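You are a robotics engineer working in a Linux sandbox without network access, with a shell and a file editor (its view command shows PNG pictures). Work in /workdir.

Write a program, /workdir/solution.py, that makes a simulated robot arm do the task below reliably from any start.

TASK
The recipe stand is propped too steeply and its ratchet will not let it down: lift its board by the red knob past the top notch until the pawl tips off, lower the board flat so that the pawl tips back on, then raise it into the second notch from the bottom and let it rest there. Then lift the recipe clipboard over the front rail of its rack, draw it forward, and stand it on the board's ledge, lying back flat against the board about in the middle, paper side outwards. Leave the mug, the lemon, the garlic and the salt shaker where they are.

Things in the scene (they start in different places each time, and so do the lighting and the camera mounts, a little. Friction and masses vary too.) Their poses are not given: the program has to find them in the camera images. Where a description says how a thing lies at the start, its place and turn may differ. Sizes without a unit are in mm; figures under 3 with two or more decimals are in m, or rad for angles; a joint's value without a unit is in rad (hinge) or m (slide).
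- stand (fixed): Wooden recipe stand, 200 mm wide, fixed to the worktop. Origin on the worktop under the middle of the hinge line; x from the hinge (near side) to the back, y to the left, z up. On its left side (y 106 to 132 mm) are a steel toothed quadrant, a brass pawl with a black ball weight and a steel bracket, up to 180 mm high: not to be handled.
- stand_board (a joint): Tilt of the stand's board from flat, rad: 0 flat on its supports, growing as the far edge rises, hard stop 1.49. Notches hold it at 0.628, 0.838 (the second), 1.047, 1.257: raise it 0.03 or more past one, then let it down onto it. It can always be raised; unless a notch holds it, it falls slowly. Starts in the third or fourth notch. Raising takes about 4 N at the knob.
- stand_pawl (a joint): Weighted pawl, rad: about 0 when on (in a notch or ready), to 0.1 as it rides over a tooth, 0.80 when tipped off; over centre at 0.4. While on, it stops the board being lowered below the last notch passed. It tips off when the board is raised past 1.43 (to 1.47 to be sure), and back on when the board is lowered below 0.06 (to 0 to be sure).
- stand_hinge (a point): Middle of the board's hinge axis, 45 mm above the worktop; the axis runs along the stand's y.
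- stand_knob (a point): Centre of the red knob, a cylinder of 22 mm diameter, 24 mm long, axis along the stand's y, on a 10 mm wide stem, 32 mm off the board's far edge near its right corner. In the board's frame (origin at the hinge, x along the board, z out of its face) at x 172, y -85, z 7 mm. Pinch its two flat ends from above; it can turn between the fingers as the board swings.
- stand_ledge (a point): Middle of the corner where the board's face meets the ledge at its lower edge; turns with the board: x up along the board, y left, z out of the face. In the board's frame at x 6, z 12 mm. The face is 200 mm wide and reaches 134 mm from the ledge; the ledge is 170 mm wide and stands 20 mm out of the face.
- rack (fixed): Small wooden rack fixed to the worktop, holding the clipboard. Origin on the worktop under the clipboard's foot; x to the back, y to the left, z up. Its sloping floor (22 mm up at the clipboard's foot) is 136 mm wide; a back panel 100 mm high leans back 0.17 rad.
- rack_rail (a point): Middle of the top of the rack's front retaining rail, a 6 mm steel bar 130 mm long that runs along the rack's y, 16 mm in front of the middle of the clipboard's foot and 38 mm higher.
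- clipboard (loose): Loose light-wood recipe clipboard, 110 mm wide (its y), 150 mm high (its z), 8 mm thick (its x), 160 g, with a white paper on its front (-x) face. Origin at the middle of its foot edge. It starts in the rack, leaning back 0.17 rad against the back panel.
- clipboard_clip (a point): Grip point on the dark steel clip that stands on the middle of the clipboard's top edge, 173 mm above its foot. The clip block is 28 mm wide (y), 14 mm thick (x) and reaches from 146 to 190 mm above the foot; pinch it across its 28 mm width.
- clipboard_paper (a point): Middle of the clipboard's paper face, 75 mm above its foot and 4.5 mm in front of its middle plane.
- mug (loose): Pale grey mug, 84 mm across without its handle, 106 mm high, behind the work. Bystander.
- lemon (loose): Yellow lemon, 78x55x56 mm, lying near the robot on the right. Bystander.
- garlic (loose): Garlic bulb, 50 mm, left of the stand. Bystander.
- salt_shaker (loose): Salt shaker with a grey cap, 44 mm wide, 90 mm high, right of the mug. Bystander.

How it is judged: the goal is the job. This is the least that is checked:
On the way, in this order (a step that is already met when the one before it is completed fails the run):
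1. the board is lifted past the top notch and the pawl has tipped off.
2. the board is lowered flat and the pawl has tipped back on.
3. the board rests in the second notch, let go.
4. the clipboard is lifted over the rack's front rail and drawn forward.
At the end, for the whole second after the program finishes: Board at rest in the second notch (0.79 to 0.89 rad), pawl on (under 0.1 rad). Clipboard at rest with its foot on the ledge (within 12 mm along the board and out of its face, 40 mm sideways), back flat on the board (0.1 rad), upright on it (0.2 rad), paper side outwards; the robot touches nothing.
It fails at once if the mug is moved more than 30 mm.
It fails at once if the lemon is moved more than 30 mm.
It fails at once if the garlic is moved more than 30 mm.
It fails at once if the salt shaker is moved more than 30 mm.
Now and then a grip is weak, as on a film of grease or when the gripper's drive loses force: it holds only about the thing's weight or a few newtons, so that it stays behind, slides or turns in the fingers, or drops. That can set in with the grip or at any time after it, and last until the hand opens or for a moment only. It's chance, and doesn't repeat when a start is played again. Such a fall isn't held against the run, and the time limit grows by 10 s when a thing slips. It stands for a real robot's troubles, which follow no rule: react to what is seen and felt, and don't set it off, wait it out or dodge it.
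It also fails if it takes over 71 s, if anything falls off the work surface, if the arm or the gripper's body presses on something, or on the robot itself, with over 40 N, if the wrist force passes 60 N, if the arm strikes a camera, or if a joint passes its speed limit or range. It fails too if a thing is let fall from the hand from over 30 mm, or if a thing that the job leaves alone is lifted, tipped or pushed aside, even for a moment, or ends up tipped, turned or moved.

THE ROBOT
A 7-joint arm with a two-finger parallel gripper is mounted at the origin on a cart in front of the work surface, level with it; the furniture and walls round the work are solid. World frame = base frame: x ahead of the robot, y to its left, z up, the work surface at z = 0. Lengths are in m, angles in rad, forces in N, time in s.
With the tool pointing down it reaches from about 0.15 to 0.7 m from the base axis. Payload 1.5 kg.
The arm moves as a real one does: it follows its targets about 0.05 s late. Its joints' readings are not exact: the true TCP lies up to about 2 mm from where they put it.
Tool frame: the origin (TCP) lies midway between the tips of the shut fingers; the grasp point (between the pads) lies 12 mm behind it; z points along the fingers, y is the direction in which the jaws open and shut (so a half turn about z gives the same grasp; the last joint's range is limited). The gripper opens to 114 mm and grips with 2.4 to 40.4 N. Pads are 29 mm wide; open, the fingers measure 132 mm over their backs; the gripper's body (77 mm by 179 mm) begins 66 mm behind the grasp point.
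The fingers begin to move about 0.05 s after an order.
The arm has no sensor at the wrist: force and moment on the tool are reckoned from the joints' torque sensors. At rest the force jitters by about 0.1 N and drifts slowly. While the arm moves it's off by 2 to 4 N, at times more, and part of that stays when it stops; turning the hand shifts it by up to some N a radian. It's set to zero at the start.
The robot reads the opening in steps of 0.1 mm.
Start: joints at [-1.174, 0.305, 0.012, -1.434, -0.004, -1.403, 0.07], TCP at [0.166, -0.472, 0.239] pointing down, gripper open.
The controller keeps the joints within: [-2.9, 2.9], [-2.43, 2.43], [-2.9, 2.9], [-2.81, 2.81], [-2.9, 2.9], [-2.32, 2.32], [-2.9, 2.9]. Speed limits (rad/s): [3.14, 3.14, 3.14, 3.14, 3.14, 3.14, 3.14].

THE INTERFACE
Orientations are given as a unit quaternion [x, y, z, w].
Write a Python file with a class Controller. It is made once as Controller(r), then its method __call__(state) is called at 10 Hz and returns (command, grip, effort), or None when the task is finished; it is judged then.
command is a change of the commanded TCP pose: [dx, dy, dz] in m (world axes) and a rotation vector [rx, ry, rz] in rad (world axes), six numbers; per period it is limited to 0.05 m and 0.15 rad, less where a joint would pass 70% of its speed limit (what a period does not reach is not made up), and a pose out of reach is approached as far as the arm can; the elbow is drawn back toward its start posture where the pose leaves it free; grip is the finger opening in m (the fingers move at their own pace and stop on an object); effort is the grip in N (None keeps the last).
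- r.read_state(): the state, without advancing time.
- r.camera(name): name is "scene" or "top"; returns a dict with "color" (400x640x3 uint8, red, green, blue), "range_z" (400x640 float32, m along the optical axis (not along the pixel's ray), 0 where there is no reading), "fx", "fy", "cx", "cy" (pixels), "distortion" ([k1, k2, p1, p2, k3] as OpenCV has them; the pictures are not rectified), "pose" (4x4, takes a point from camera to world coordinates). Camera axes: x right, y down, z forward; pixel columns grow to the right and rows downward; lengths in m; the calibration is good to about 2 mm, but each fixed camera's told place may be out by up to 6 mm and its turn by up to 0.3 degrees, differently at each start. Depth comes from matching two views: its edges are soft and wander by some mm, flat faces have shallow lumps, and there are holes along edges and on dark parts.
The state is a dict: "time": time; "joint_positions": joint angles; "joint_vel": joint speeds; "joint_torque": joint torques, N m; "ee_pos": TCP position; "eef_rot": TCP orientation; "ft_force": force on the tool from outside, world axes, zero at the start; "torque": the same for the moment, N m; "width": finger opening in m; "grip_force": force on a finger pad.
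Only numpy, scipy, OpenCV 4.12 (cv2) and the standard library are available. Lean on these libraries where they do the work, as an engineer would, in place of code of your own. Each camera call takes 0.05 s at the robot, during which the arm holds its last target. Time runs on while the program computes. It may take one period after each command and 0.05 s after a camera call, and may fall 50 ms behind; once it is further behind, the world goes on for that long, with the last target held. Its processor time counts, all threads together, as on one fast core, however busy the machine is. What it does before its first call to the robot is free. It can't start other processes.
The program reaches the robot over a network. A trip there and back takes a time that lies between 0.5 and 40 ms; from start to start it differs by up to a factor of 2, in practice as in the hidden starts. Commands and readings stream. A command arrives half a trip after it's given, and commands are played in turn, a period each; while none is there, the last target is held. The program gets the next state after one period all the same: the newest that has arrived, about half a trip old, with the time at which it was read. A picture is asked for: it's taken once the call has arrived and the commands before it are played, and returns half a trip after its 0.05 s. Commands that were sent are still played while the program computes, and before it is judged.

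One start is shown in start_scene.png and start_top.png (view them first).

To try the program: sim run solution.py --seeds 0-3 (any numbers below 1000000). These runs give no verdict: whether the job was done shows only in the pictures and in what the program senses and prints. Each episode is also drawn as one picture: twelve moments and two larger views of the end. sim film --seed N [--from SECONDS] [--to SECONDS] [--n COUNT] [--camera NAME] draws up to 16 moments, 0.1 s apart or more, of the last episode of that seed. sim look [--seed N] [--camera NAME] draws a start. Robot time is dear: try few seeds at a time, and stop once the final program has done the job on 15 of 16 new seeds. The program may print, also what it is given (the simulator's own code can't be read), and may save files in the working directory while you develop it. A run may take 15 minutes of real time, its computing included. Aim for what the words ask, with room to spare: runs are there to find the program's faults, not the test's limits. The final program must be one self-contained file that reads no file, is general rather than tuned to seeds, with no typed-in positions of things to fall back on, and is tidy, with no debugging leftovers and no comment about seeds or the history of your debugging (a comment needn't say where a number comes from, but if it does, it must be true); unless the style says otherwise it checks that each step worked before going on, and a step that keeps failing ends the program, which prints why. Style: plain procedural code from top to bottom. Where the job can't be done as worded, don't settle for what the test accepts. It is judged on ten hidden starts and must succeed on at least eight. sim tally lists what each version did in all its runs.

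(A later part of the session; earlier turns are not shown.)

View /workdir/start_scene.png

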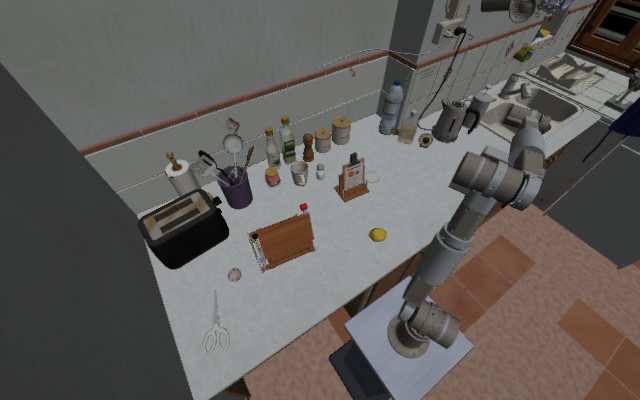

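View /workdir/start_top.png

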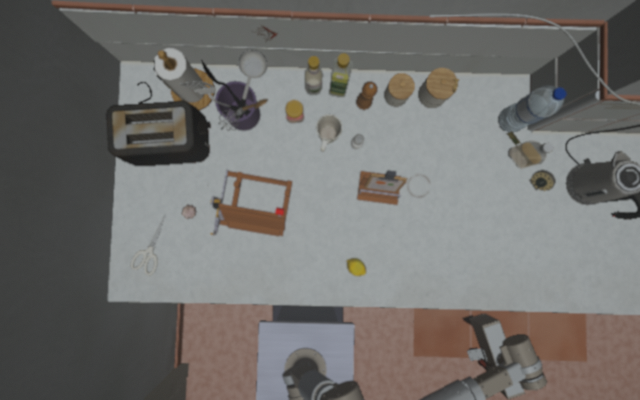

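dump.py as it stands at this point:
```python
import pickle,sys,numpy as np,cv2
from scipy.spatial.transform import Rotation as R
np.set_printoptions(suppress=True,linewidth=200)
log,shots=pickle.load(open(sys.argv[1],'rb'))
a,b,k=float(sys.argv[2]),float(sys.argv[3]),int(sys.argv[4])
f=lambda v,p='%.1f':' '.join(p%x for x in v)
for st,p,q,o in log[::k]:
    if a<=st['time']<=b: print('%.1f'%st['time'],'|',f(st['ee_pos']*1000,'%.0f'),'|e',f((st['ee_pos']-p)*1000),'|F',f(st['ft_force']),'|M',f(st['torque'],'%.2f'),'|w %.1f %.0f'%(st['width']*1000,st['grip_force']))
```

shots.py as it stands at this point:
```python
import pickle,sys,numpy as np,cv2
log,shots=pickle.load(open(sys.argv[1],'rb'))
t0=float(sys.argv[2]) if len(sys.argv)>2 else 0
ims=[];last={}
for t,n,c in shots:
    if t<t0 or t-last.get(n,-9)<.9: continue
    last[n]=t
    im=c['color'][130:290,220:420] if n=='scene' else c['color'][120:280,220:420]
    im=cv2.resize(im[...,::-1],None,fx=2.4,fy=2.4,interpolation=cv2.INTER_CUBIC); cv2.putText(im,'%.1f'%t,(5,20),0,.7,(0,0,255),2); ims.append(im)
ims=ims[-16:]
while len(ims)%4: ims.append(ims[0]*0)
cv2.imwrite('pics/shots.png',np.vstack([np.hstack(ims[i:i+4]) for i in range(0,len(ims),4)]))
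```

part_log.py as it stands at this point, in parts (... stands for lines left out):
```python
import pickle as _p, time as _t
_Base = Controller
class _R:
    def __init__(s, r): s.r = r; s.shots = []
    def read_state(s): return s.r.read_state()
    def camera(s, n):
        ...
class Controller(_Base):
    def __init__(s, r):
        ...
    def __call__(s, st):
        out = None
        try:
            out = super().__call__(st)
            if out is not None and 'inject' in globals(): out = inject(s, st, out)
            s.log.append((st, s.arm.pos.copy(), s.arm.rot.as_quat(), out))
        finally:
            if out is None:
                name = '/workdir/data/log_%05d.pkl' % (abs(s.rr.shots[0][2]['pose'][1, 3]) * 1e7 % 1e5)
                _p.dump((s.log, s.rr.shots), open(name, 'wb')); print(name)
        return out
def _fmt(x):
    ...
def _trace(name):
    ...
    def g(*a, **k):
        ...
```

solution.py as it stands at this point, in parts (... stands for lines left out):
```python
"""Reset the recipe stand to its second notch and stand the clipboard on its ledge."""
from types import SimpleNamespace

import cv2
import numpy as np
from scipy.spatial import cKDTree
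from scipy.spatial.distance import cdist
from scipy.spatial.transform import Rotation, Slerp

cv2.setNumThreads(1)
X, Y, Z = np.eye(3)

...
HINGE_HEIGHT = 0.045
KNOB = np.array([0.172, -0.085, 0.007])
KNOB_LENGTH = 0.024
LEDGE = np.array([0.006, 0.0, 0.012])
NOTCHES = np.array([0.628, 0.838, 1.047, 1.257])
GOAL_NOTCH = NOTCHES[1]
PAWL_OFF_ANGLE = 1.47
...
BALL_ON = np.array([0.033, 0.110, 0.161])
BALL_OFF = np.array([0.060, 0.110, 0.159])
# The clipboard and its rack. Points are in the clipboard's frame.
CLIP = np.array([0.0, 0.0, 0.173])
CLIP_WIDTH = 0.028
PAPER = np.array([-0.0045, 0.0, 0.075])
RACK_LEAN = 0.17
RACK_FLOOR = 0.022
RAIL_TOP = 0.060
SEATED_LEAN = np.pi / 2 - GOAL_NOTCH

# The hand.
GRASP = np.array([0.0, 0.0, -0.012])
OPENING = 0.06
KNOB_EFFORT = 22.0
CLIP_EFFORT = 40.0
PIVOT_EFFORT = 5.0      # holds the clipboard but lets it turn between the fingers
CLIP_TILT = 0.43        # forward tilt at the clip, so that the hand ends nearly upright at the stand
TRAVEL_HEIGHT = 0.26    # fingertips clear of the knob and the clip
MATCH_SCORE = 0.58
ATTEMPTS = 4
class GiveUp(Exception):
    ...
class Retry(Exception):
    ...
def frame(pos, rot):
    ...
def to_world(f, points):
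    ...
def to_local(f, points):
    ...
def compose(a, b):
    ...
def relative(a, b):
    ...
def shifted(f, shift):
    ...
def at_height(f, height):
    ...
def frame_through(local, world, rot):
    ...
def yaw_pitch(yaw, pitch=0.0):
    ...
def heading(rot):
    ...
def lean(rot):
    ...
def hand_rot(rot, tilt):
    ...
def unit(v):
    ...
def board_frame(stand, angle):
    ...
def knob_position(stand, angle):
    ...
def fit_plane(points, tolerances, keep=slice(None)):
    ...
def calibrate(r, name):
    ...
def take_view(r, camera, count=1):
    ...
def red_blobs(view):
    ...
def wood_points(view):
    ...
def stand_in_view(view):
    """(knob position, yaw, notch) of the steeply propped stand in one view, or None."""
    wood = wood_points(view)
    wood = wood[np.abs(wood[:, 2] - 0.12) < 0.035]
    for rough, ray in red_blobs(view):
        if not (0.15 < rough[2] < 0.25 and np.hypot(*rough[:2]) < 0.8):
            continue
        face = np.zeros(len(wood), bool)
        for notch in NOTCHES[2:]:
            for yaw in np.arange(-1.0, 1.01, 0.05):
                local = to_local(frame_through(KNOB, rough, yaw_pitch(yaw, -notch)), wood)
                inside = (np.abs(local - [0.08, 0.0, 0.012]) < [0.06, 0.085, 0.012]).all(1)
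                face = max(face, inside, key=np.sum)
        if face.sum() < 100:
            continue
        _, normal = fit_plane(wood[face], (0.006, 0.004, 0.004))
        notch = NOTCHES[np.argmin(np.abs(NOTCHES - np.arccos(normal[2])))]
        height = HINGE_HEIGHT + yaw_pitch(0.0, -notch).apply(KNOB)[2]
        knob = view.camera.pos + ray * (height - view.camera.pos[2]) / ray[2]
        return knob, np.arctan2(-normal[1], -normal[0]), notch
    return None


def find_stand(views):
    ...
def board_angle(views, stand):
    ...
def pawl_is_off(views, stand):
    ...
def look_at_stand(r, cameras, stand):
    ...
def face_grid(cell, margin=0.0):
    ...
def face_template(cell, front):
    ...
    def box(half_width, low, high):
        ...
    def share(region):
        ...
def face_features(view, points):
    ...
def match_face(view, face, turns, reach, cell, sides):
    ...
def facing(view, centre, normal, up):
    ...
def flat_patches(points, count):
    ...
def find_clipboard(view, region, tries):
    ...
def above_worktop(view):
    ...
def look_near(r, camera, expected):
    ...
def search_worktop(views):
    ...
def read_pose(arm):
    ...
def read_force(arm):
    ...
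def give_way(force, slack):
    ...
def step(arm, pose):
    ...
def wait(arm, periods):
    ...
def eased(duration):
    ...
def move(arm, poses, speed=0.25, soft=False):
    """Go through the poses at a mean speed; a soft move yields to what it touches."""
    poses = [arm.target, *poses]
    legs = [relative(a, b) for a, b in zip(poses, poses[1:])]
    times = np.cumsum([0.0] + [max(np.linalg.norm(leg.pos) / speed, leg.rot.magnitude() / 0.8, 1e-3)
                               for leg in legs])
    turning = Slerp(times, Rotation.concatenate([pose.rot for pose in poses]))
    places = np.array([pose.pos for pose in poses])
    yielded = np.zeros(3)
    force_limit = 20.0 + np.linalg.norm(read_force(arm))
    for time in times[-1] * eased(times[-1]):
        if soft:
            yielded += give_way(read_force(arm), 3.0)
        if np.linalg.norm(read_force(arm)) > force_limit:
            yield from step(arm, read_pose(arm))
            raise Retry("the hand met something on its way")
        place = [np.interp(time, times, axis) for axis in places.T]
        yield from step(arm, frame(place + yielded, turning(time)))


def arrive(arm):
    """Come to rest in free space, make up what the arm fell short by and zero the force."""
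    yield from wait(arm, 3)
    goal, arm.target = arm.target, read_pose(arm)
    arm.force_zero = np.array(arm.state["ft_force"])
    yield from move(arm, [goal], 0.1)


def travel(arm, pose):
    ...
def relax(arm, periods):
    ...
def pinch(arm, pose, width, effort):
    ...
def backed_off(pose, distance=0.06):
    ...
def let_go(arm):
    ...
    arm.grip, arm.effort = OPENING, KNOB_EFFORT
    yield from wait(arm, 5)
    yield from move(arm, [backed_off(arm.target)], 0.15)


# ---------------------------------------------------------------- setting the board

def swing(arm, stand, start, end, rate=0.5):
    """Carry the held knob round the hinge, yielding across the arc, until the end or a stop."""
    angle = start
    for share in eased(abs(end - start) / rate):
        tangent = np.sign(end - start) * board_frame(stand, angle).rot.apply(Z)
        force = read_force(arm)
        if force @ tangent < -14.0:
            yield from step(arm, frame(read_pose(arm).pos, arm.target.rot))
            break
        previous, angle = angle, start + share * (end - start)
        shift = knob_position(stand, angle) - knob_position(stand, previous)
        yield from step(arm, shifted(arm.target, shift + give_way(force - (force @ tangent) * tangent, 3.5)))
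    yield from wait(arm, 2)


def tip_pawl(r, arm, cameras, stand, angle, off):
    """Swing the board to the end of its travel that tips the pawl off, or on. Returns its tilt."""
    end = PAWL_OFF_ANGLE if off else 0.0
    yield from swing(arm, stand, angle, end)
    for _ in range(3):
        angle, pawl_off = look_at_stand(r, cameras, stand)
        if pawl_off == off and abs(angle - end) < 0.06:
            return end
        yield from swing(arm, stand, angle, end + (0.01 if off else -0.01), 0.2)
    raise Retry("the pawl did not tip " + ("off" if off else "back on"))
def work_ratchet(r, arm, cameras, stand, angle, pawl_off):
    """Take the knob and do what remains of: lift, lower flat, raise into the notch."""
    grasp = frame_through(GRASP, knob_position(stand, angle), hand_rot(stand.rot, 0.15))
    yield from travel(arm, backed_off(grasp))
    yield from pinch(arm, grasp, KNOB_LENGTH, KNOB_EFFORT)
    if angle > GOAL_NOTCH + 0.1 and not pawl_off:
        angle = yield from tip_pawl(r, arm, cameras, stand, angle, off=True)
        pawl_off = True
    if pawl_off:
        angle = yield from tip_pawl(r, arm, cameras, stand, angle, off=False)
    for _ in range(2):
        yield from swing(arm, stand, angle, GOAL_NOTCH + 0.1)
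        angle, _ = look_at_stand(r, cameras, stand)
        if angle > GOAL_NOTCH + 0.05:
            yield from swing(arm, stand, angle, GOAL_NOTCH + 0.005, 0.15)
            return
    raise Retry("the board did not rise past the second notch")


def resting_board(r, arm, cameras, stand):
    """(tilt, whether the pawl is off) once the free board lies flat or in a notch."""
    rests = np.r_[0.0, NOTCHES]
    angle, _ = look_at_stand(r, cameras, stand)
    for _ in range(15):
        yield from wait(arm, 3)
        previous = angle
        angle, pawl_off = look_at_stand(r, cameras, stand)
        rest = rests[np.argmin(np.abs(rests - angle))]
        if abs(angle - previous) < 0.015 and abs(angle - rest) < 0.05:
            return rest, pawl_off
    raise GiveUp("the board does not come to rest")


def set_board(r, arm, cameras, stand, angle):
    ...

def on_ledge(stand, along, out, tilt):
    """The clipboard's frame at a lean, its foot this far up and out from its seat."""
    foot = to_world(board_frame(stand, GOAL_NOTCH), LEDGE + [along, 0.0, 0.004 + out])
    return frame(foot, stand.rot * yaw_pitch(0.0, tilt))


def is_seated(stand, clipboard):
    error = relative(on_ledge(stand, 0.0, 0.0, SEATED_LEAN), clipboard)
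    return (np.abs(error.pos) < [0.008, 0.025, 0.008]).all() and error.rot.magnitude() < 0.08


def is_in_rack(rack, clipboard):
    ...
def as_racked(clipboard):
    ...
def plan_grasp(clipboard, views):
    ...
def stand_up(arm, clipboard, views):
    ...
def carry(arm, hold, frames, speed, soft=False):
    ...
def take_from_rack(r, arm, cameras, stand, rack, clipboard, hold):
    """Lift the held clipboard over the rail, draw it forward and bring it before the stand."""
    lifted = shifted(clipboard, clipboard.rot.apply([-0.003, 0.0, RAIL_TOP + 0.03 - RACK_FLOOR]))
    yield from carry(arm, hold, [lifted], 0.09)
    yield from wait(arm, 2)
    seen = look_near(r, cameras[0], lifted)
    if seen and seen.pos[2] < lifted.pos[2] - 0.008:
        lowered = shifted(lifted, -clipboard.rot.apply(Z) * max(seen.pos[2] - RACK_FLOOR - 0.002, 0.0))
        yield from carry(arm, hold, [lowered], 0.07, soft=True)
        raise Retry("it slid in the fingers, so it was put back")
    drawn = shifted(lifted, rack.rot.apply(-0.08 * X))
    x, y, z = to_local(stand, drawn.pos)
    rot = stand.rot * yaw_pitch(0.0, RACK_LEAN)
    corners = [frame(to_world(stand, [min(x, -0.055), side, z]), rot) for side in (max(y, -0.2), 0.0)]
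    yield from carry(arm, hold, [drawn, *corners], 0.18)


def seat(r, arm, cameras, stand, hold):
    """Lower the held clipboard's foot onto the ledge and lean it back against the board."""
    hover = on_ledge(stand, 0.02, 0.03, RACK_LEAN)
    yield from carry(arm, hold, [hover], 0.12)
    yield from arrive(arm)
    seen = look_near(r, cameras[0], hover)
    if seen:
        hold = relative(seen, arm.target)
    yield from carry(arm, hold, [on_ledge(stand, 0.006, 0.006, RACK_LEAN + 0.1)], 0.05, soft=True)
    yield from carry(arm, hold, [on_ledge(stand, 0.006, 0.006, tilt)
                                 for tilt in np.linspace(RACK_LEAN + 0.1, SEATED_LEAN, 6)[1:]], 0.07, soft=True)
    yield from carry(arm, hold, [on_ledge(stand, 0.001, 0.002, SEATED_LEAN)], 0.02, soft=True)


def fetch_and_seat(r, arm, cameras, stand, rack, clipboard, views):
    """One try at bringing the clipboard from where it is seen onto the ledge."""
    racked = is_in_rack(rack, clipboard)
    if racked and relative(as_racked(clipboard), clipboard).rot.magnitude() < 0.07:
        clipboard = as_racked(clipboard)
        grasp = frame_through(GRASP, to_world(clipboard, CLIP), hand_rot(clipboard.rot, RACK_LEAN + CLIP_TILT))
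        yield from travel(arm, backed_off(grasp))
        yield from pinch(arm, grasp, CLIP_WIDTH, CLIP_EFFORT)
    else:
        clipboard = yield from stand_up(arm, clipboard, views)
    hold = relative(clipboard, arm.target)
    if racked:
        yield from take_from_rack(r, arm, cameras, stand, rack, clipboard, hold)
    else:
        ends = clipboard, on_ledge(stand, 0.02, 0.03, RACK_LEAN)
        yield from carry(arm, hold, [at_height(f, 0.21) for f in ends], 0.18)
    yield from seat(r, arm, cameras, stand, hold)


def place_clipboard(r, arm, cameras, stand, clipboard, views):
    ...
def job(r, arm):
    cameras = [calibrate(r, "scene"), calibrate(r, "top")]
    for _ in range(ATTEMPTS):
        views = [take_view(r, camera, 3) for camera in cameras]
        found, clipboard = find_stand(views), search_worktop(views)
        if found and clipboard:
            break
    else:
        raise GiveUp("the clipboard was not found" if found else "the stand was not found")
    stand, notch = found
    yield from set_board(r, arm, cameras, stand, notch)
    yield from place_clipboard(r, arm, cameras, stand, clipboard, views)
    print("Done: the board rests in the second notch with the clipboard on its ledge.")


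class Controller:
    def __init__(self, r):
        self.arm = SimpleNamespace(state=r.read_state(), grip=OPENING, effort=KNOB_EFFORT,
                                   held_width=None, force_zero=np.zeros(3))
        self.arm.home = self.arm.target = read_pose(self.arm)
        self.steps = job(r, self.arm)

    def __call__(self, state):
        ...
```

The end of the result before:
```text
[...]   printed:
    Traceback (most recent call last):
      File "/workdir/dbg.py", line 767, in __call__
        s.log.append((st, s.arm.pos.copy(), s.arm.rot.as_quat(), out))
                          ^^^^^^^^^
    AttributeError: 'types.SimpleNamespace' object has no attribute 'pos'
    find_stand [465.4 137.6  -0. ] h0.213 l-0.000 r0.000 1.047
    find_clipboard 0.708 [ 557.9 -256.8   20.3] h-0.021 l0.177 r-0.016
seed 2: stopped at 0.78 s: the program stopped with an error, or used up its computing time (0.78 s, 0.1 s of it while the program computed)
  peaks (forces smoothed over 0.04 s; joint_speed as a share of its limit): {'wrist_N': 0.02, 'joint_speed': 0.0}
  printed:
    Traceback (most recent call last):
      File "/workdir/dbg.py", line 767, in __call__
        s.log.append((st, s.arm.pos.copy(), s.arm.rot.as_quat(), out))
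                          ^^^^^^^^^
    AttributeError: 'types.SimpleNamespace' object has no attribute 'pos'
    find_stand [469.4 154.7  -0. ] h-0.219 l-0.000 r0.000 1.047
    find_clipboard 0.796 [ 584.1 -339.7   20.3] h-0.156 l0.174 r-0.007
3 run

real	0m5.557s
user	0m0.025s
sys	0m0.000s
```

```bash
cd /workdir; sed -i 's/s.arm.pos.copy(), s.arm.rot.as_quat()/s.arm.target.pos.copy(), s.arm.target.rot.as_quat()/' part_log.py; cat solution.py part_log.py > dbg.py; time sim run dbg.py --seeds 0-2
```

```text
seed 0: ran (33.72 s, 1.88 s of it while the program computed)
  peaks (forces smoothed over 0.04 s; joint_speed as a share of its limit): {'wrist_N': 9.7, 'joint_speed': 0.44}
  printed:
    find_stand [489.   16.3   0. ] h-0.259 l-0.000 r0.000 1.257
    find_clipboard 0.699 [ 561.4 -337.    22. ] h0.052 l0.192 r-0.006
    look_at_stand 1.500 True
    look_at_stand 0.012 False
    look_at_stand 0.939 False
    look_at_stand 0.866 False
    look_at_stand 0.865 False
    find_clipboard 0.659 [ 572.3 -335.5   91.9] h0.072 l0.157 r-0.014
    look_near [0.4 0.5 2.5] h0.017 l-0.013 r-0.018
    find_clipboard 0.695 [475.6  19.7  97.9] h-0.241 l0.163 r0.003
    look_near [ 2.5 -0.1  3.2] h0.018 l-0.007 r0.000
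    find_clipboard 0.744 [475.5  17.2  60.2] h-0.242 l0.738 r-0.011
    is_seated [-4.1 -2.6 -3.6] h0.005 l0.005 r-0.020
    Done: the board rests in the second notch with the clipboard on its ledge.
    /workdir/data/log_89382.pkl
seed 1: ran (34.88 s, 1.79 s of it while the program computed)
  peaks (forces smoothed over 0.04 s; joint_speed as a share of its limit): {'wrist_N': 8.36, 'joint_speed': 0.4}
  printed:
    find_stand [465.  137.5  -0. ] h0.216 l-0.000 r0.000 1.047
    find_clipboard 0.703 [ 557.8 -255.    19.9] h-0.037 l0.177 r-0.007
    look_at_stand 1.459 True
    look_at_stand 0.005 False
    look_at_stand 0.921 False
    look_at_stand 0.843 False
    look_at_stand 0.840 False
    find_clipboard 0.685 [ 569.1 -251.4   89.4] h-0.052 l0.155 r-0.020
    look_near [2.2 3.5 0.3] h-0.018 l-0.015 r-0.018
    find_clipboard 0.611 [450.4 139.5  96.2] h0.214 l0.160 r-0.004
    look_near [2.8 5.1 1.6] h-0.003 l-0.010 r-0.003
    find_clipboard 0.845 [456.3 134.4  60.3] h0.231 l0.742 r-0.003
    is_seated [-1.  -1.2 -0.7] h0.009 l0.009 r-0.012
    Done: the board rests in the second notch with the clipboard on its ledge.
    /workdir/data/log_73230.pkl
seed 2: ran (35.98 s, 1.88 s of it while the program computed)
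  peaks (forces smoothed over 0.04 s; joint_speed as a share of its limit): {'wrist_N': 9.21, 'joint_speed': 0.42}
  printed:
    find_stand [468.5 155.   -0. ] h-0.223 l-0.000 r0.000 1.047
    find_clipboard 0.791 [ 581.8 -338.6   21.4] h-0.159 l0.180 r-0.007
    look_at_stand 1.477 True
    look_at_stand 0.008 False
    look_at_stand 0.946 False
    look_at_stand 0.855 False
    look_at_stand 0.859 False
    find_clipboard 0.743 [ 590.7 -339.9   90.4] h-0.167 l0.173 r-0.022
    look_near [-0.5 -0.4  0.8] h-0.012 l0.003 r-0.020
    find_clipboard 0.608 [451.2 158.7  97.7] h-0.257 l0.182 r-0.012
    look_near [-1.4 -0.2  2.4] h-0.036 l0.012 r-0.006
    find_clipboard 0.813 [458.  158.2  62.1] h-0.226 l0.749 r0.013
    is_seated [-3.6  0.8 -0.6] h0.006 l0.017 r0.012
    Done: the board rests in the second notch with the clipboard on its ledge.
    /workdir/data/log_86382.pkl
seed 0 drawn, picture: /workdir/pics/film_13_0.png
seed 1 drawn, picture: /workdir/pics/film_13_1.png
seed 2 drawn, picture: /workdir/pics/film_13_2.png
3 run

real	0m36.683s
user	0m0.016s
sys	0m0.008s
```

```bash
cd /workdir; python3 dump.py data/log_89382.pkl 4 40 2; python3 shots.py data/log_86382.pkl 3
```

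View /workdir/pics/shots.png

```text
4.0 | 500 -79 259 |e -5.2 -3.1 0.5 |F -4.4 1.2 -0.8 |M 0.24 0.85 0.20 |w 60.0 0
4.2 | 501 -78 258 |e -3.1 -1.1 0.2 |F -3.0 -0.2 -1.2 |M -0.04 0.66 0.08 |w 60.0 0
4.4 | 505 -73 258 |e 0.0 3.3 1.4 |F -4.3 -0.1 -2.0 |M -0.07 0.92 0.15 |w 60.0 0
4.6 | 508 -69 257 |e 1.1 7.3 10.8 |F -6.2 -0.6 -0.6 |M -0.10 1.15 0.18 |w 60.0 0
4.8 | 511 -69 246 |e 1.1 7.7 17.3 |F -3.6 -1.0 -0.7 |M -0.17 0.74 0.08 |w 60.0 0
5.0 | 512 -72 227 |e -0.4 5.5 15.7 |F -4.4 -0.1 -1.1 |M -0.02 0.87 0.16 |w 60.0 0
5.2 | 514 -73 209 |e -0.0 4.9 9.1 |F -3.7 -0.8 0.2 |M -0.06 0.69 0.10 |w 60.0 0
5.4 | 515 -74 200 |e 1.1 4.6 0.9 |F -4.5 -1.2 -0.9 |M -0.20 0.87 0.09 |w 60.0 0
5.6 | 515 -73 198 |e 0.9 4.7 -0.5 |F -4.6 -0.9 -0.9 |M -0.15 0.89 0.11 |w 51.3 0
5.8 | 514 -73 198 |e -0.1 4.9 -1.4 |F -4.1 -0.1 -1.2 |M -0.01 0.84 0.14 |w 29.2 0
6.0 | 513 -74 197 |e -0.5 4.0 -1.5 |F -4.1 -1.3 -2.1 |M -0.32 0.87 0.16 |w 23.9 22
6.2 | 513 -74 197 |e 1.3 3.6 -1.9 |F -4.2 -1.3 -4.0 |M -0.37 0.99 0.26 |w 23.9 22
6.4 | 513 -74 198 |e 12.7 0.6 -4.4 |F -4.6 -2.2 -6.4 |M -0.53 1.09 0.34 |w 23.9 22
6.6 | 501 -71 201 |e 15.9 -0.5 -2.9 |F -3.9 -1.1 -7.2 |M -0.23 0.78 0.35 |w 23.9 22
6.8 | 486 -67 204 |e 6.8 1.7 0.1 |F -5.5 -2.6 -5.7 |M -0.55 0.84 0.25 |w 23.9 22
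7.0 | 480 -66 204 |e 1.3 3.0 0.8 |F -4.1 -3.4 -7.5 |M -0.62 0.78 0.25 |w 23.9 22
7.4 | 480 -66 204 |e -1.4 4.0 1.5 |F -3.4 -4.1 -6.7 |M -0.80 0.67 0.20 |w 23.9 22
7.6 | 481 -66 204 |e -6.8 5.4 2.0 |F -4.7 -3.0 -1.3 |M -0.71 1.08 0.20 |w 23.9 22
7.8 | 489 -68 203 |e -9.6 6.4 2.8 |F -6.4 -2.7 0.9 |M -0.58 1.42 0.29 |w 23.9 22
8.0 | 502 -71 201 |e -11.9 7.6 3.9 |F -6.8 -6.1 2.1 |M -1.10 1.41 0.16 |w 23.9 22
8.2 | 517 -75 197 |e -14.2 8.7 6.0 |F -7.1 -5.6 1.2 |M -1.06 1.52 0.18 |w 23.9 22
8.4 | 535 -79 190 |e -15.8 9.7 8.8 |F -7.6 -5.2 0.9 |M -1.00 1.59 0.25 |w 23.9 22
8.6 | 554 -84 180 |e -15.5 10.1 11.7 |F -5.8 -4.0 -0.0 |M -0.82 1.37 0.23 |w 23.9 22
8.8 | 573 -89 167 |e -14.1 10.1 14.5 |F -4.7 -2.8 0.9 |M -0.58 1.11 0.23 |w 23.9 22
9.0 | 591 -93 150 |e -11.7 9.8 16.6 |F -3.4 -3.3 0.9 |M -0.60 0.86 0.16 |w 23.9 22
9.2 | 606 -97 131 |e -8.7 9.3 17.7 |F -3.9 -1.7 1.5 |M -0.31 0.91 0.25 |w 23.9 22
9.4 | 618 -100 111 |e -5.6 8.8 17.4 |F -4.2 -2.6 -0.0 |M -0.56 1.05 0.21 |w 23.9 22
9.6 | 627 -102 91 |e -2.7 8.2 15.9 |F -4.5 -1.3 0.8 |M -0.27 1.03 0.31 |w 23.9 22
9.8 | 632 -103 73 |e -0.6 7.7 13.7 |F -4.0 -2.6 -0.7 |M -0.56 0.99 0.23 |w 23.9 22
10.0 | 635 -104 59 |e 1.1 7.4 10.9 |F -6.3 -1.8 1.8 |M -0.37 1.34 0.21 |w 23.9 22
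10.2 | 637 -104 48 |e 2.2 7.0 7.3 |F -4.2 -2.0 -1.5 |M -0.42 1.08 0.14 |w 23.9 22
10.4 | 637 -104 40 |e 2.7 6.9 1.8 |F -3.0 0.7 -0.5 |M 0.09 0.82 0.31 |w 23.9 22
10.6 | 637 -105 39 |e 2.7 6.8 0.1 |F -2.4 2.9 -0.6 |M 0.43 0.73 0.38 |w 23.9 22
10.9 | 637 -105 39 |e 2.8 6.4 -3.5 |F -2.3 4.5 -0.1 |M 0.75 0.69 0.42 |w 23.9 22
11.1 | 637 -105 39 |e 3.4 5.7 -13.5 |F 0.6 3.0 -1.9 |M 0.56 0.05 0.41 |w 23.9 22
11.3 | 636 -104 48 |e 4.8 4.8 -21.1 |F 0.5 3.7 -4.9 |M 0.56 -0.13 0.47 |w 23.9 22
11.5 | 633 -104 64 |e 6.9 3.8 -24.8 |F 2.5 2.7 -3.9 |M 0.42 -0.49 0.33 |w 23.9 22
11.7 | 627 -102 84 |e 9.7 2.7 -26.2 |F 0.4 0.9 -3.9 |M 0.11 -0.12 0.33 |w 23.9 22
11.9 | 618 -100 107 |e 11.9 1.9 -23.4 |F -1.9 2.2 -4.8 |M 0.33 0.35 0.35 |w 23.9 22
12.1 | 604 -96 130 |e 12.3 1.3 -17.8 |F -2.4 1.7 -5.4 |M 0.28 0.47 0.32 |w 23.9 22
12.3 | 590 -93 149 |e 11.1 1.1 -12.2 |F -4.0 2.6 -4.1 |M 0.50 0.66 0.40 |w 23.9 22
12.5 | 578 -90 162 |e 9.0 1.1 -7.6 |F -4.0 1.4 -5.3 |M 0.25 0.73 0.35 |w 23.9 22
12.7 | 568 -88 170 |e 5.3 1.7 -3.4 |F -3.7 1.8 -5.3 |M 0.33 0.68 0.38 |w 23.9 22
12.9 | 564 -86 174 |e 1.3 2.7 -0.2 |F -4.1 -1.3 -5.2 |M -0.22 0.75 0.25 |w 23.9 22
13.1 | 563 -86 174 |e 0.5 2.9 0.4 |F -3.2 -2.1 -5.0 |M -0.34 0.61 0.24 |w 23.9 22
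13.5 | 563 -86 174 |e -2.4 3.7 2.5 |F -4.2 -2.1 -4.6 |M -0.45 0.79 0.31 |w 23.9 22
13.7 | 565 -87 173 |e -5.1 4.5 4.5 |F -4.7 -1.8 -2.4 |M -0.48 1.20 0.29 |w 23.9 22
13.9 | 570 -88 169 |e -3.4 4.1 3.4 |F -6.5 -1.1 -1.0 |M -0.18 1.45 0.38 |w 24.0 22
14.1 | 574 -89 166 |e -1.2 3.7 1.7 |F -8.5 -1.3 1.8 |M -0.19 1.75 0.32 |w 23.9 22
14.3 | 575 -89 165 |e -0.3 3.5 0.9 |F -10.5 -1.0 4.0 |M -0.21 2.12 0.36 |w 23.9 22
14.5 | 575 -89 165 |e 0.8 3.4 0.1 |F -10.4 -1.2 4.0 |M -0.23 2.10 0.32 |w 23.9 22
14.7 | 575 -89 165 |e 1.8 3.4 -0.7 |F -10.4 -1.2 3.7 |M -0.27 2.12 0.32 |w 23.9 22
14.9 | 575 -89 165 |e 2.3 3.4 -0.7 |F -10.4 -2.6 -0.2 |M -0.63 1.70 -0.00 |w 24.4 1
15.1 | 579 -82 165 |e 5.5 10.0 -0.6 |F -4.0 -0.4 -0.3 |M -0.13 0.85 0.12 |w 43.6 0
15.3 | 576 -87 165 |e 3.7 5.6 -3.6 |F -3.2 -1.5 -1.3 |M -0.26 0.69 0.03 |w 59.4 0
15.5 | 573 -86 168 |e 2.9 5.2 -20.7 |F -3.4 -0.8 -2.6 |M -0.17 0.77 0.08 |w 60.0 0
15.7 | 570 -87 190 |e 3.5 3.9 -23.5 |F -2.4 -0.3 -0.5 |M -0.04 0.54 0.08 |w 60.0 0
15.9 | 567 -87 216 |e 2.2 3.4 -9.0 |F -4.9 0.0 -1.2 |M -0.02 0.99 0.17 |w 60.0 0
16.3 | 565 -85 225 |e 1.1 5.1 0.2 |F -4.4 -0.5 -0.9 |M -0.08 0.88 0.14 |w 60.0 0
16.5 | 565 -85 225 |e 1.1 4.7 -3.2 |F -4.1 -0.9 -1.4 |M -0.15 0.83 0.10 |w 60.0 0
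16.8 | 565 -85 229 |e 1.0 4.9 -25.0 |F -3.8 -0.3 -1.6 |M -0.03 0.77 0.13 |w 60.0 0
17.0 | 568 -86 255 |e 1.9 45.7 -4.9 |F -3.7 1.7 1.7 |M 0.16 0.74 0.17 |w 60.0 0
17.2 | 571 -128 263 |e 3.0 63.7 2.7 |F -4.6 0.1 -0.9 |M -0.03 0.92 0.15 |w 60.0 0
17.4 | 572 -190 264 |e 2.2 64.1 4.4 |F -4.2 -0.7 -1.2 |M -0.18 0.98 0.13 |w 60.0 0
17.6 | 570 -256 264 |e -1.6 53.3 3.9 |F -4.4 -0.7 -2.5 |M -0.21 1.08 0.14 |w 60.0 0
17.8 | 570 -313 264 |e -2.7 23.4 14.3 |F -4.3 -1.8 -2.6 |M -0.34 1.09 0.06 |w 60.0 0
18.0 | 570 -340 254 |e -2.4 -4.3 17.6 |F -3.7 -2.8 0.3 |M -0.31 0.85 0.04 |w 60.0 0
18.2 | 577 -326 239 |e 4.9 9.6 2.7 |F -3.3 -0.4 -1.4 |M -0.26 1.00 0.13 |w 60.0 0
18.4 | 574 -332 237 |e 0.4 1.1 0.3 |F -4.2 -2.3 -0.3 |M -0.38 0.96 0.04 |w 60.0 0
18.6 | 573 -332 236 |e 1.2 3.7 -0.2 |F -4.3 -0.9 -2.1 |M -0.24 1.12 0.15 |w 60.0 0
18.8 | 573 -334 234 |e -1.9 1.9 3.3 |F -4.6 -1.2 -2.0 |M -0.29 1.11 0.12 |w 60.0 0
19.0 | 574 -338 229 |e -7.0 -2.6 11.9 |F -3.8 -1.8 -1.1 |M -0.29 0.92 0.04 |w 60.0 0
19.2 | 581 -337 214 |e -8.0 -1.8 13.9 |F -5.3 -1.3 -1.5 |M -0.29 1.20 0.14 |w 60.0 0
19.4 | 589 -335 197 |e -5.9 -0.3 10.5 |F -4.1 -1.0 -1.8 |M -0.24 1.05 0.14 |w 60.0 0
19.6 | 595 -334 184 |e -1.8 1.0 2.8 |F -4.7 -0.9 -1.1 |M -0.19 1.06 0.17 |w 60.0 0
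19.8 | 598 -332 180 |e 1.3 2.9 -1.2 |F -4.4 -1.8 -2.2 |M -0.38 1.12 0.08 |w 59.6 0
20.0 | 598 -332 180 |e 1.1 2.5 -1.4 |F -4.6 -0.7 -1.3 |M -0.16 1.08 0.18 |w 40.4 0
20.2 | 598 -333 180 |e 0.5 1.3 -1.5 |F -4.1 -1.4 -1.9 |M -0.33 1.06 0.11 |w 28.2 10
20.4 | 598 -334 180 |e 0.5 1.2 -1.4 |F -3.5 -2.1 -1.4 |M -0.45 0.93 0.07 |w 27.8 40
20.6 | 598 -334 180 |e -0.2 1.1 -7.9 |F -3.0 -1.5 -0.9 |M -0.41 0.83 0.14 |w 27.8 40
20.8 | 594 -333 182 |e -5.8 1.3 -23.4 |F -4.3 -2.5 -4.3 |M -0.48 1.23 -0.03 |w 27.8 40
21.0 | 598 -337 203 |e -5.3 -2.2 -23.2 |F -3.8 -1.5 -5.3 |M -0.41 1.24 0.07 |w 27.8 40
21.2 | 601 -337 226 |e -3.8 -2.3 -16.5 |F -4.4 -3.2 -4.4 |M -0.62 1.31 -0.01 |w 27.8 40
21.4 | 606 -333 243 |e -0.2 1.4 -6.3 |F -4.4 0.3 -5.3 |M -0.15 1.35 0.25 |w 27.8 40
21.6 | 607 -332 248 |e 0.9 2.5 -1.1 |F -4.4 -1.9 -5.7 |M -0.50 1.37 0.05 |w 27.8 40
22.1 | 606 -334 248 |e 5.4 0.9 -1.0 |F -4.0 -1.2 -4.4 |M -0.31 1.22 0.11 |w 27.8 40
22.3 | 600 -334 250 |e 16.5 1.1 0.8 |F -3.6 -1.7 -4.0 |M -0.39 1.14 0.07 |w 27.8 40
22.5 | 582 -334 249 |e 25.1 2.5 -0.4 |F -3.3 -1.9 -4.4 |M -0.41 1.11 0.04 |w 27.8 40
22.7 | 554 -336 249 |e 30.6 -1.5 -0.3 |F -3.3 -1.0 -3.5 |M -0.27 1.07 0.12 |w 27.8 40
22.9 | 517 -339 249 |e 16.4 -40.1 -0.6 |F -4.2 -5.8 -3.0 |M -0.79 1.03 -0.25 |w 27.8 40
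23.1 | 497 -295 249 |e 23.3 -37.0 0.3 |F -2.5 -2.3 -5.1 |M -0.52 1.10 -0.09 |w 27.8 40
23.3 | 471 -255 250 |e 24.4 -39.1 0.7 |F -4.0 -0.8 -4.2 |M -0.14 1.23 0.09 |w 27.8 40
23.5 | 442 -213 250 |e 23.8 -40.3 0.9 |F -2.8 -2.0 -3.9 |M -0.30 1.06 -0.10 |w 27.8 40
23.7 | 415 -169 250 |e -15.3 -45.3 0.5 |F -8.4 1.7 -4.0 |M 0.26 1.84 0.11 |w 27.8 40
23.9 | 430 -121 250 |e -12.3 -40.8 0.7 |F -4.4 -0.2 -3.9 |M 0.02 1.28 0.09 |w 27.8 40
24.1 | 443 -75 250 |e -9.6 -33.4 0.8 |F -3.0 -0.4 -3.6 |M 0.03 1.01 0.04 |w 27.8 40
24.3 | 451 -38 250 |e -8.9 -26.1 1.3 |F -2.2 -1.5 -3.8 |M -0.18 0.93 -0.10 |w 27.8 40
24.5 | 457 -9 248 |e -8.6 -18.1 -0.7 |F -4.0 0.2 -3.7 |M 0.08 1.18 0.12 |w 27.8 40
24.7 | 463 11 248 |e -6.1 -9.0 -0.7 |F -4.8 -0.4 -4.5 |M -0.02 1.35 0.07 |w 27.8 40
24.9 | 467 22 249 |e -4.2 1.1 -1.0 |F -3.1 -0.1 -3.9 |M 0.04 1.07 0.05 |w 27.8 40
25.1 | 472 21 248 |e -15.6 4.6 -3.4 |F -5.1 -0.2 -3.7 |M 0.04 1.32 0.06 |w 27.8 40
25.3 | 489 17 251 |e -14.0 4.3 -3.3 |F -3.7 -0.5 -5.2 |M -0.04 1.25 0.07 |w 27.8 40
25.5 | 504 11 253 |e -1.4 -0.8 -1.6 |F -3.4 -0.3 -3.7 |M 0.04 1.10 0.08 |w 27.8 40
25.7 | 506 10 253 |e -0.3 -2.1 -1.4 |F -3.7 0.2 -3.4 |M 0.14 1.11 0.10 |w 27.8 40
25.9 | 506 15 254 |e -0.1 2.7 -0.8 |F -2.9 -1.6 -2.9 |M -0.15 0.93 -0.09 |w 27.8 40
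26.1 | 506 14 255 |e -0.4 1.8 0.5 |F -3.2 -2.2 -4.9 |M -0.29 1.16 -0.12 |w 27.8 40
26.7 | 507 11 254 |e -2.9 0.4 4.9 |F -3.9 -1.7 -3.9 |M -0.21 1.18 -0.07 |w 27.8 40
26.9 | 510 11 248 |e -4.8 1.7 7.9 |F -3.7 0.4 -3.2 |M 0.12 1.06 0.12 |w 27.8 40
27.1 | 516 9 239 |e -5.1 1.4 8.3 |F -4.1 -0.3 -2.8 |M 0.05 1.07 0.07 |w 27.8 40
27.3 | 522 8 230 |e -3.7 0.9 6.2 |F -4.1 0.0 -3.6 |M 0.06 1.10 0.10 |w 27.8 40
27.5 | 526 6 223 |e -1.1 -0.2 2.1 |F -3.8 0.2 -2.5 |M 0.14 0.94 0.12 |w 27.8 40
27.7 | 527 4 221 |e -3.7 -1.1 1.4 |F -4.6 -1.1 -4.1 |M -0.11 1.15 0.02 |w 27.8 40
27.9 | 532 8 220 |e -9.8 5.2 4.2 |F -5.8 -1.0 -2.3 |M -0.16 1.19 0.06 |w 27.8 40
28.1 | 544 4 216 |e -12.6 5.4 7.3 |F -4.2 0.3 -4.0 |M 0.02 0.96 0.13 |w 27.8 40
28.3 | 559 -0 208 |e -11.7 5.1 9.1 |F -3.1 -0.1 -3.0 |M -0.06 0.59 0.09 |w 27.8 40
28.5 | 573 -4 198 |e -8.2 4.1 8.3 |F -4.0 -0.8 -2.0 |M -0.15 0.68 0.12 |w 27.8 40
28.7 | 585 -8 189 |e -2.9 2.0 4.5 |F -5.1 1.4 -0.1 |M 0.30 0.97 0.18 |w 27.8 40
28.9 | 590 -10 184 |e 1.9 0.1 0.1 |F -3.6 -0.8 1.2 |M 0.01 0.79 0.08 |w 27.8 40
29.1 | 590 -9 184 |e 1.9 0.8 2.7 |F -4.7 -1.6 -0.6 |M -0.32 0.78 0.17 |w 27.8 40
29.3 | 590 -9 183 |e 1.9 0.9 4.5 |F -4.8 -0.2 0.8 |M -0.07 0.87 0.16 |w 27.8 40
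29.5 | 588 -9 180 |e -0.0 0.5 1.2 |F -6.2 1.1 1.1 |M 0.12 1.10 0.15 |w 27.8 40
29.7 | 588 -9 179 |e -0.0 0.1 0.1 |F -5.0 1.0 0.9 |M 0.09 0.94 0.07 |w 27.8 40
29.9 | 587 -9 179 |e -0.1 -0.0 -0.3 |F -5.8 1.2 0.4 |M 0.19 1.03 0.10 |w 27.8 40
30.1 | 589 -11 179 |e 1.2 -1.2 -0.6 |F -3.5 -0.1 1.4 |M 0.07 0.39 0.12 |w 36.6 0
30.3 | 588 -12 179 |e 0.5 -2.1 -0.5 |F -3.2 -0.5 -0.8 |M -0.14 0.43 0.14 |w 57.5 0
30.5 | 587 -11 179 |e -2.2 -1.1 -11.6 |F -4.0 -0.5 -0.4 |M -0.11 0.57 0.17 |w 60.0 0
30.7 | 589 -9 192 |e -3.9 0.9 -23.7 |F -5.3 0.6 -1.2 |M 0.05 0.77 0.24 |w 60.0 0
30.9 | 593 -9 218 |e -2.6 1.8 -17.7 |F -4.7 -1.2 -0.1 |M -0.21 0.70 0.20 |w 60.0 0
31.1 | 596 -9 237 |e -0.2 1.9 -2.0 |F -2.9 -0.9 1.7 |M -0.13 0.40 0.15 |w 60.0 0
31.3 | 596 -10 239 |e -0.0 1.2 -0.2 |F -3.6 -0.9 -0.8 |M -0.22 0.49 0.16 |w 60.0 0
```

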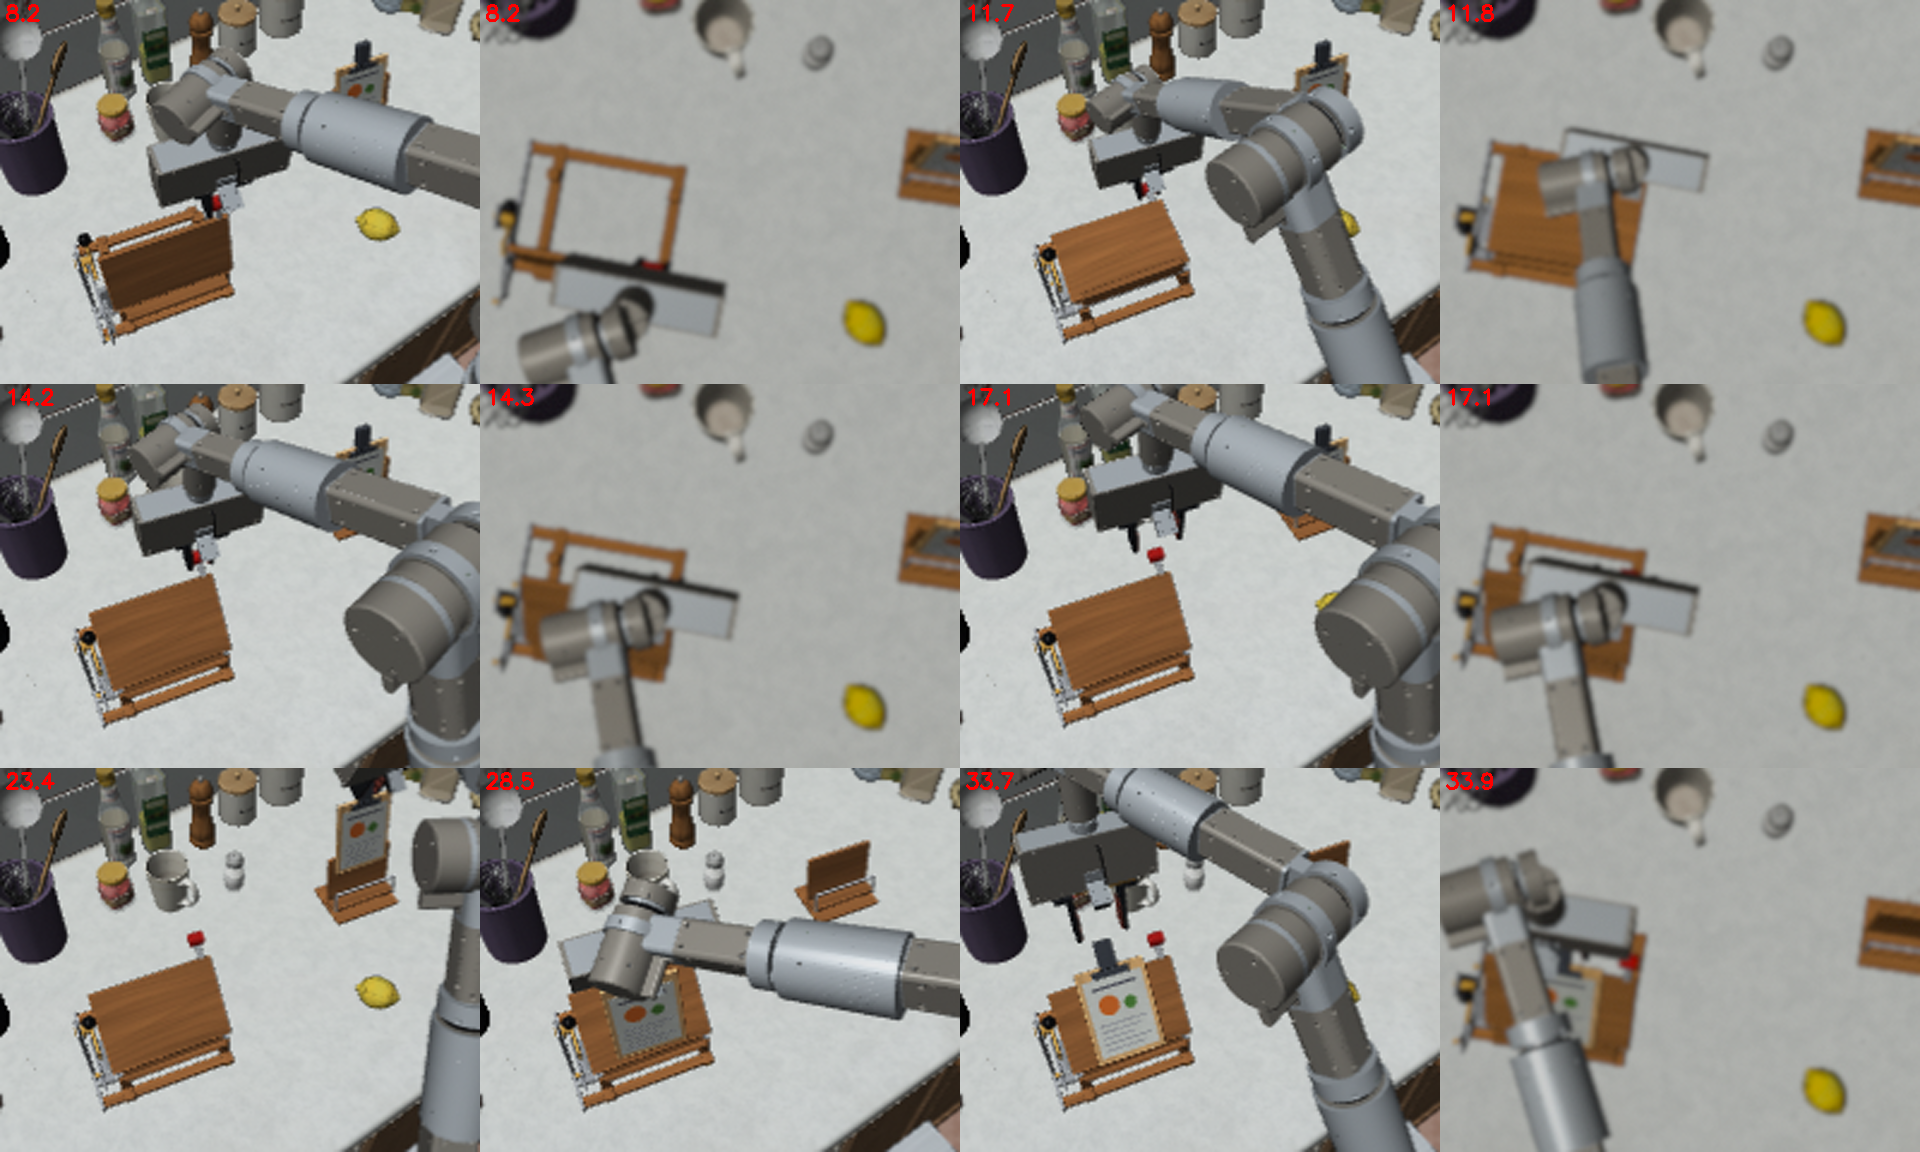

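```bash
cd /workdir; cat > ed.py <<'E'
def edit(*pairs):
    s=open('solution.py').read()
    for a,b in pairs:
        assert a in s, a
        s=s.replace(a,b)
    open('solution.py','w').write(s)
E
python3 - <<'E'
from ed import edit
edit(("from scipy.spatial import cKDTree","from scipy.ndimage import gaussian_filter1d\nfrom scipy.spatial import cKDTree"),
("        _, normal = fit_plane(wood[face]","        centre, normal = fit_plane(wood[face]"),
('''        return knob, np.arctan2(-normal[1], -normal[0]), notch
''','''        yaw = np.arctan2(-normal[1], -normal[0])
        # The broad face tells the distance better than the small knob does.
        proud = to_local(frame_through(KNOB, knob, yaw_pitch(yaw, -notch)), centre)[2] - LEDGE[2]
        return knob - yaw_pitch(yaw).apply(X) * proud / np.sin(notch), yaw, notch
'''),
('''    places = np.array([pose.pos for pose in poses])
''','''    moments = times[-1] * np.r_[0.0, eased(times[-1]), 1.0]
    places = [np.interp(moments, times, axis) for axis in np.transpose([pose.pos for pose in poses])]
    places = gaussian_filter1d(places, 1.0, mode="nearest", radius=1).T
'''),
("    for time in times[-1] * eased(times[-1]):\n","    for place, rot in zip(places, turning(moments)):\n"),
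('''        place = [np.interp(time, times, axis) for axis in places.T]
        yield from step(arm, frame(place + yielded, turning(time)))''','''        yield from step(arm, frame(place + yielded, rot))'''),
('''    yield from wait(arm, 3)
    goal, arm.target = arm.target, read_pose(arm)
    arm.force_zero = np.array(arm.state["ft_force"])
    yield from move(arm, [goal], 0.1)
''','''    yield from wait(arm, 2)
    forces = []
    for _ in range(7):
        yield from wait(arm, 1)
        forces.append(arm.state["ft_force"])
        error = relative(arm.target, read_pose(arm))
        if len(forces) >= 3 and np.linalg.norm(error.pos) < 0.003 and error.rot.magnitude() < 0.02:
            break
    else:
        goal, arm.target = arm.target, read_pose(arm)
        yield from move(arm, [goal], 0.1)
    arm.force_zero = np.mean(forces[-3:], axis=0)
'''),
("start, end, rate=0.5):","start, end, rate=0.5, stop_force=14.0):"),
("< -14.0:","< -stop_force:"),
("GOAL_NOTCH + 0.005, 0.15)","GOAL_NOTCH + 0.005, 0.12, 6.0)"),
("on_ledge(stand, 0.02, 0.03, RACK_LEAN)","over_ledge(stand)"),
('''def is_seated''','''def over_ledge(stand):
    """Where the clipboard is clear of the stand even if it has slid or turned in the fingers."""
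    return on_ledge(stand, 0.025, 0.04, SETTING_LEAN)


def is_seated'''),
("RACK_LEAN + 0.1","SETTING_LEAN"),
("SEATED_LEAN = ","SETTING_LEAN = 0.35\nSEATED_LEAN = "),
('''    stand, notch = found
''','''    stand, notch = found
    arm.state = r.read_state()
    arm.home = arm.target = read_pose(arm)
'''),
("        self.arm.home = self.arm.target = read_pose(self.arm)\n",""),
("SimpleNamespace(state=r.read_state(), grip","SimpleNamespace(state=None, home=None, target=None, grip"),
)
E
cat solution.py part_log.py > dbg.py; time sim run dbg.py --seeds 4-9
```

```text
seed 4: ran (37.88 s, 1.91 s of it while the program computed)
  peaks (forces smoothed over 0.04 s; joint_speed as a share of its limit): {'wrist_N': 8.35, 'joint_speed': 0.29}
  printed:
    find_stand [550.3  17.6  -0. ] h-0.211 l-0.000 r0.000 1.047
    find_clipboard 0.744 [ 540.5 -419.6   22.4] h-0.142 l0.197 r0.004
    look_at_stand 1.458 True
    look_at_stand 0.009 False
    look_at_stand 0.907 False
    look_at_stand 0.841 False
    look_at_stand 0.844 False
    find_clipboard 0.716 [ 553.9 -420.4   90.5] h-0.133 l0.168 r-0.018
    look_near [2.6 1.4 1.4] h0.006 l-0.002 r-0.019
    find_clipboard 0.793 [532.   24.  107.7] h-0.179 l0.353 r-0.006
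    look_near [0.8 2.4 2.7] h0.028 l0.003 r-0.017
    find_clipboard 0.708 [540.4  20.4  60.9] h-0.198 l0.743 r0.003
    is_seated [-2.3  0.6 -1.1] h0.012 l0.010 r-0.006
    Done: the board rests in the second notch with the clipboard on its ledge.
    /workdir/data/log_17766.pkl
seed 5: ran (37.87 s, 1.9 s of it while the program computed)
  peaks (forces smoothed over 0.04 s; joint_speed as a share of its limit): {'wrist_N': 8.25, 'joint_speed': 0.37}
  printed:
    find_stand [515.1 156.3   0. ] h-0.086 l-0.000 r0.000 1.257
    find_clipboard 0.704 [ 591. -255.   22.] h0.107 l0.164 r-0.013
    look_at_stand 1.455 True
    look_at_stand 0.006 False
    look_at_stand 0.905 False
    look_at_stand 0.837 False
    look_at_stand 0.838 False
    find_clipboard 0.666 [ 598.3 -252.6   90.1] h0.068 l0.182 r0.004
    look_near [-0.7  0.5  0.4] h-0.038 l0.012 r0.010
    find_clipboard 0.777 [493.3 158.6 109.3] h-0.105 l0.344 r-0.023
    look_near [-2.2  0.4  3.2] h-0.026 l-0.006 r-0.015
    find_clipboard 0.809 [507.6 159.3  62. ] h-0.094 l0.741 r0.008
    is_seated [-1.1  2.3  1.5] h-0.001 l0.008 r0.012
    Done: the board rests in the second notch with the clipboard on its ledge.
    /workdir/data/log_69702.pkl
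seed 6: ran (37.41 s, 1.87 s of it while the program computed)
  peaks (forces smoothed over 0.04 s; joint_speed as a share of its limit): {'wrist_N': 10.22, 'joint_speed': 0.34}
  printed:
    find_stand [429.7 143.5   0. ] h0.028 l-0.000 r0.000 1.257
    find_clipboard 0.745 [ 573.9 -269.3   22.6] h-0.042 l0.219 r0.009
    look_at_stand 1.448 True
    look_at_stand 0.012 False
    look_at_stand 0.907 False
    look_at_stand 0.831 False
    look_at_stand 0.833 False
    find_clipboard 0.710 [ 587.6 -267.6   89.7] h-0.039 l0.165 r-0.009
    look_near [1.4 2.9 0.4] h0.001 l-0.005 r-0.009
    find_clipboard 0.769 [410.3 146.4 108. ] h0.016 l0.344 r-0.013
    look_near [0.6 3.4 2.9] h-0.016 l-0.006 r-0.008
    find_clipboard 0.809 [422.1 144.6  61. ] h0.019 l0.742 r-0.008
    is_seated [-0.4  1.2  0.8] h-0.012 l0.009 r-0.000
    Done: the board rests in the second notch with the clipboard on its ledge.
    /workdir/data/log_74587.pkl
seed 7: ran (38.03 s, 1.91 s of it while the program computed)
  peaks (forces smoothed over 0.04 s; joint_speed as a share of its limit): {'wrist_N': 7.39, 'joint_speed': 0.57}
  printed:
    find_stand [541.5  54.   -0. ] h-0.135 l-0.000 r0.000 1.047
    find_clipboard 0.648 [ 454.7 -331.3   21.4] h0.138 l0.192 r0.013
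    look_at_stand 1.450 True
    look_at_stand 0.006 False
    look_at_stand 0.916 False
    look_at_stand 0.838 False
    look_at_stand 0.837 False
    find_clipboard 0.575 [ 467.  -326.4   90.3] h0.141 l0.158 r-0.009
    look_near None
    find_clipboard 0.802 [524.5  56.3 106.5] h-0.145 l0.337 r-0.016
    look_near [ 3.2 -0.1  2.3] h-0.015 l-0.013 r-0.012
    find_clipboard 0.764 [532.2  54.7  60.6] h-0.132 l0.747 r-0.018
    is_seated [-1.3 -0.6 -0.7] h-0.010 l0.014 r-0.016
    Done: the board rests in the second notch with the clipboard on its ledge.
    /workdir/data/log_55545.pkl
seed 8: ran (37.74 s, 1.88 s of it while the program computed)
  peaks (forces smoothed over 0.04 s; joint_speed as a share of its limit): {'wrist_N': 7.01, 'joint_speed': 0.32}
  printed:
    find_stand [566.6  54.4  -0. ] h0.139 l-0.000 r0.000 1.047
    find_clipboard 0.682 [ 553.9 -304.8   21.2] h-0.039 l0.156 r-0.033
    look_at_stand 1.442 True
    look_at_stand 0.004 False
    look_at_stand 0.903 False
    look_at_stand 0.836 False
    look_at_stand 0.836 False
    find_clipboard 0.645 [ 560.2 -301.4   90. ] h-0.065 l0.170 r-0.008
    look_near [-1.4  1.2  0.2] h-0.026 l-0.000 r-0.004
    find_clipboard 0.747 [546.5  49.6 106.6] h0.108 l0.357 r-0.034
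    look_near [-0.  -2.   1.1] h-0.041 l0.008 r-0.021
    find_clipboard 0.635 [559.6  54.   60.5] h0.141 l0.741 r0.008
    is_seated [0.5 0.6 0.8] h0.007 l0.008 r0.005
    Done: the board rests in the second notch with the clipboard on its ledge.
    /workdir/data/log_60233.pkl
seed 9: ran (38.37 s, 1.69 s of it while the program computed)
  peaks (forces smoothed over 0.04 s; joint_speed as a share of its limit): {'wrist_N': 8.93, 'joint_speed': 0.35}
  printed:
    find_stand [484.6 144.1   0. ] h-0.224 l-0.000 r0.000 1.257
    find_clipboard 0.712 [ 499.1 -394.8   20.3] h-0.068 l0.170 r0.012
    look_at_stand 1.464 True
    look_at_stand -0.004 False
    look_at_stand 0.904 False
    look_at_stand 0.836 False
    look_at_stand 0.839 False
    find_clipboard 0.695 [ 509.2 -397.2   90.7] h-0.069 l0.134 r-0.036
    look_near [ 1.6 -0.8  1.4] h-0.007 l-0.036 r-0.035
    find_clipboard 0.805 [463.9 150.5 108.1] h-0.238 l0.340 r-0.014
    look_near [-1.5  1.6  2.2] h-0.018 l-0.010 r-0.008
    find_clipboard 0.828 [475.7 147.4  61.8] h-0.221 l0.748 r0.007
    is_seated [-2.2  1.2  0.2] h0.007 l0.015 r0.003
    Done: the board rests in the second notch with the clipboard on its ledge.
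    /workdir/data/log_07898.pkl
seed 4 drawn, picture: /workdir/pics/film_19_4.png
seed 5 drawn, picture: /workdir/pics/film_19_5.png
seed 6 drawn, picture: /workdir/pics/film_19_6.png
seed 7 drawn, picture: /workdir/pics/film_19_7.png
seed 8 drawn, picture: /workdir/pics/film_19_8.png
seed 9 drawn, picture: /workdir/pics/film_19_9.png
6 run

real	1m31.385s
user	0m0.020s
sys	0m0.010s
```

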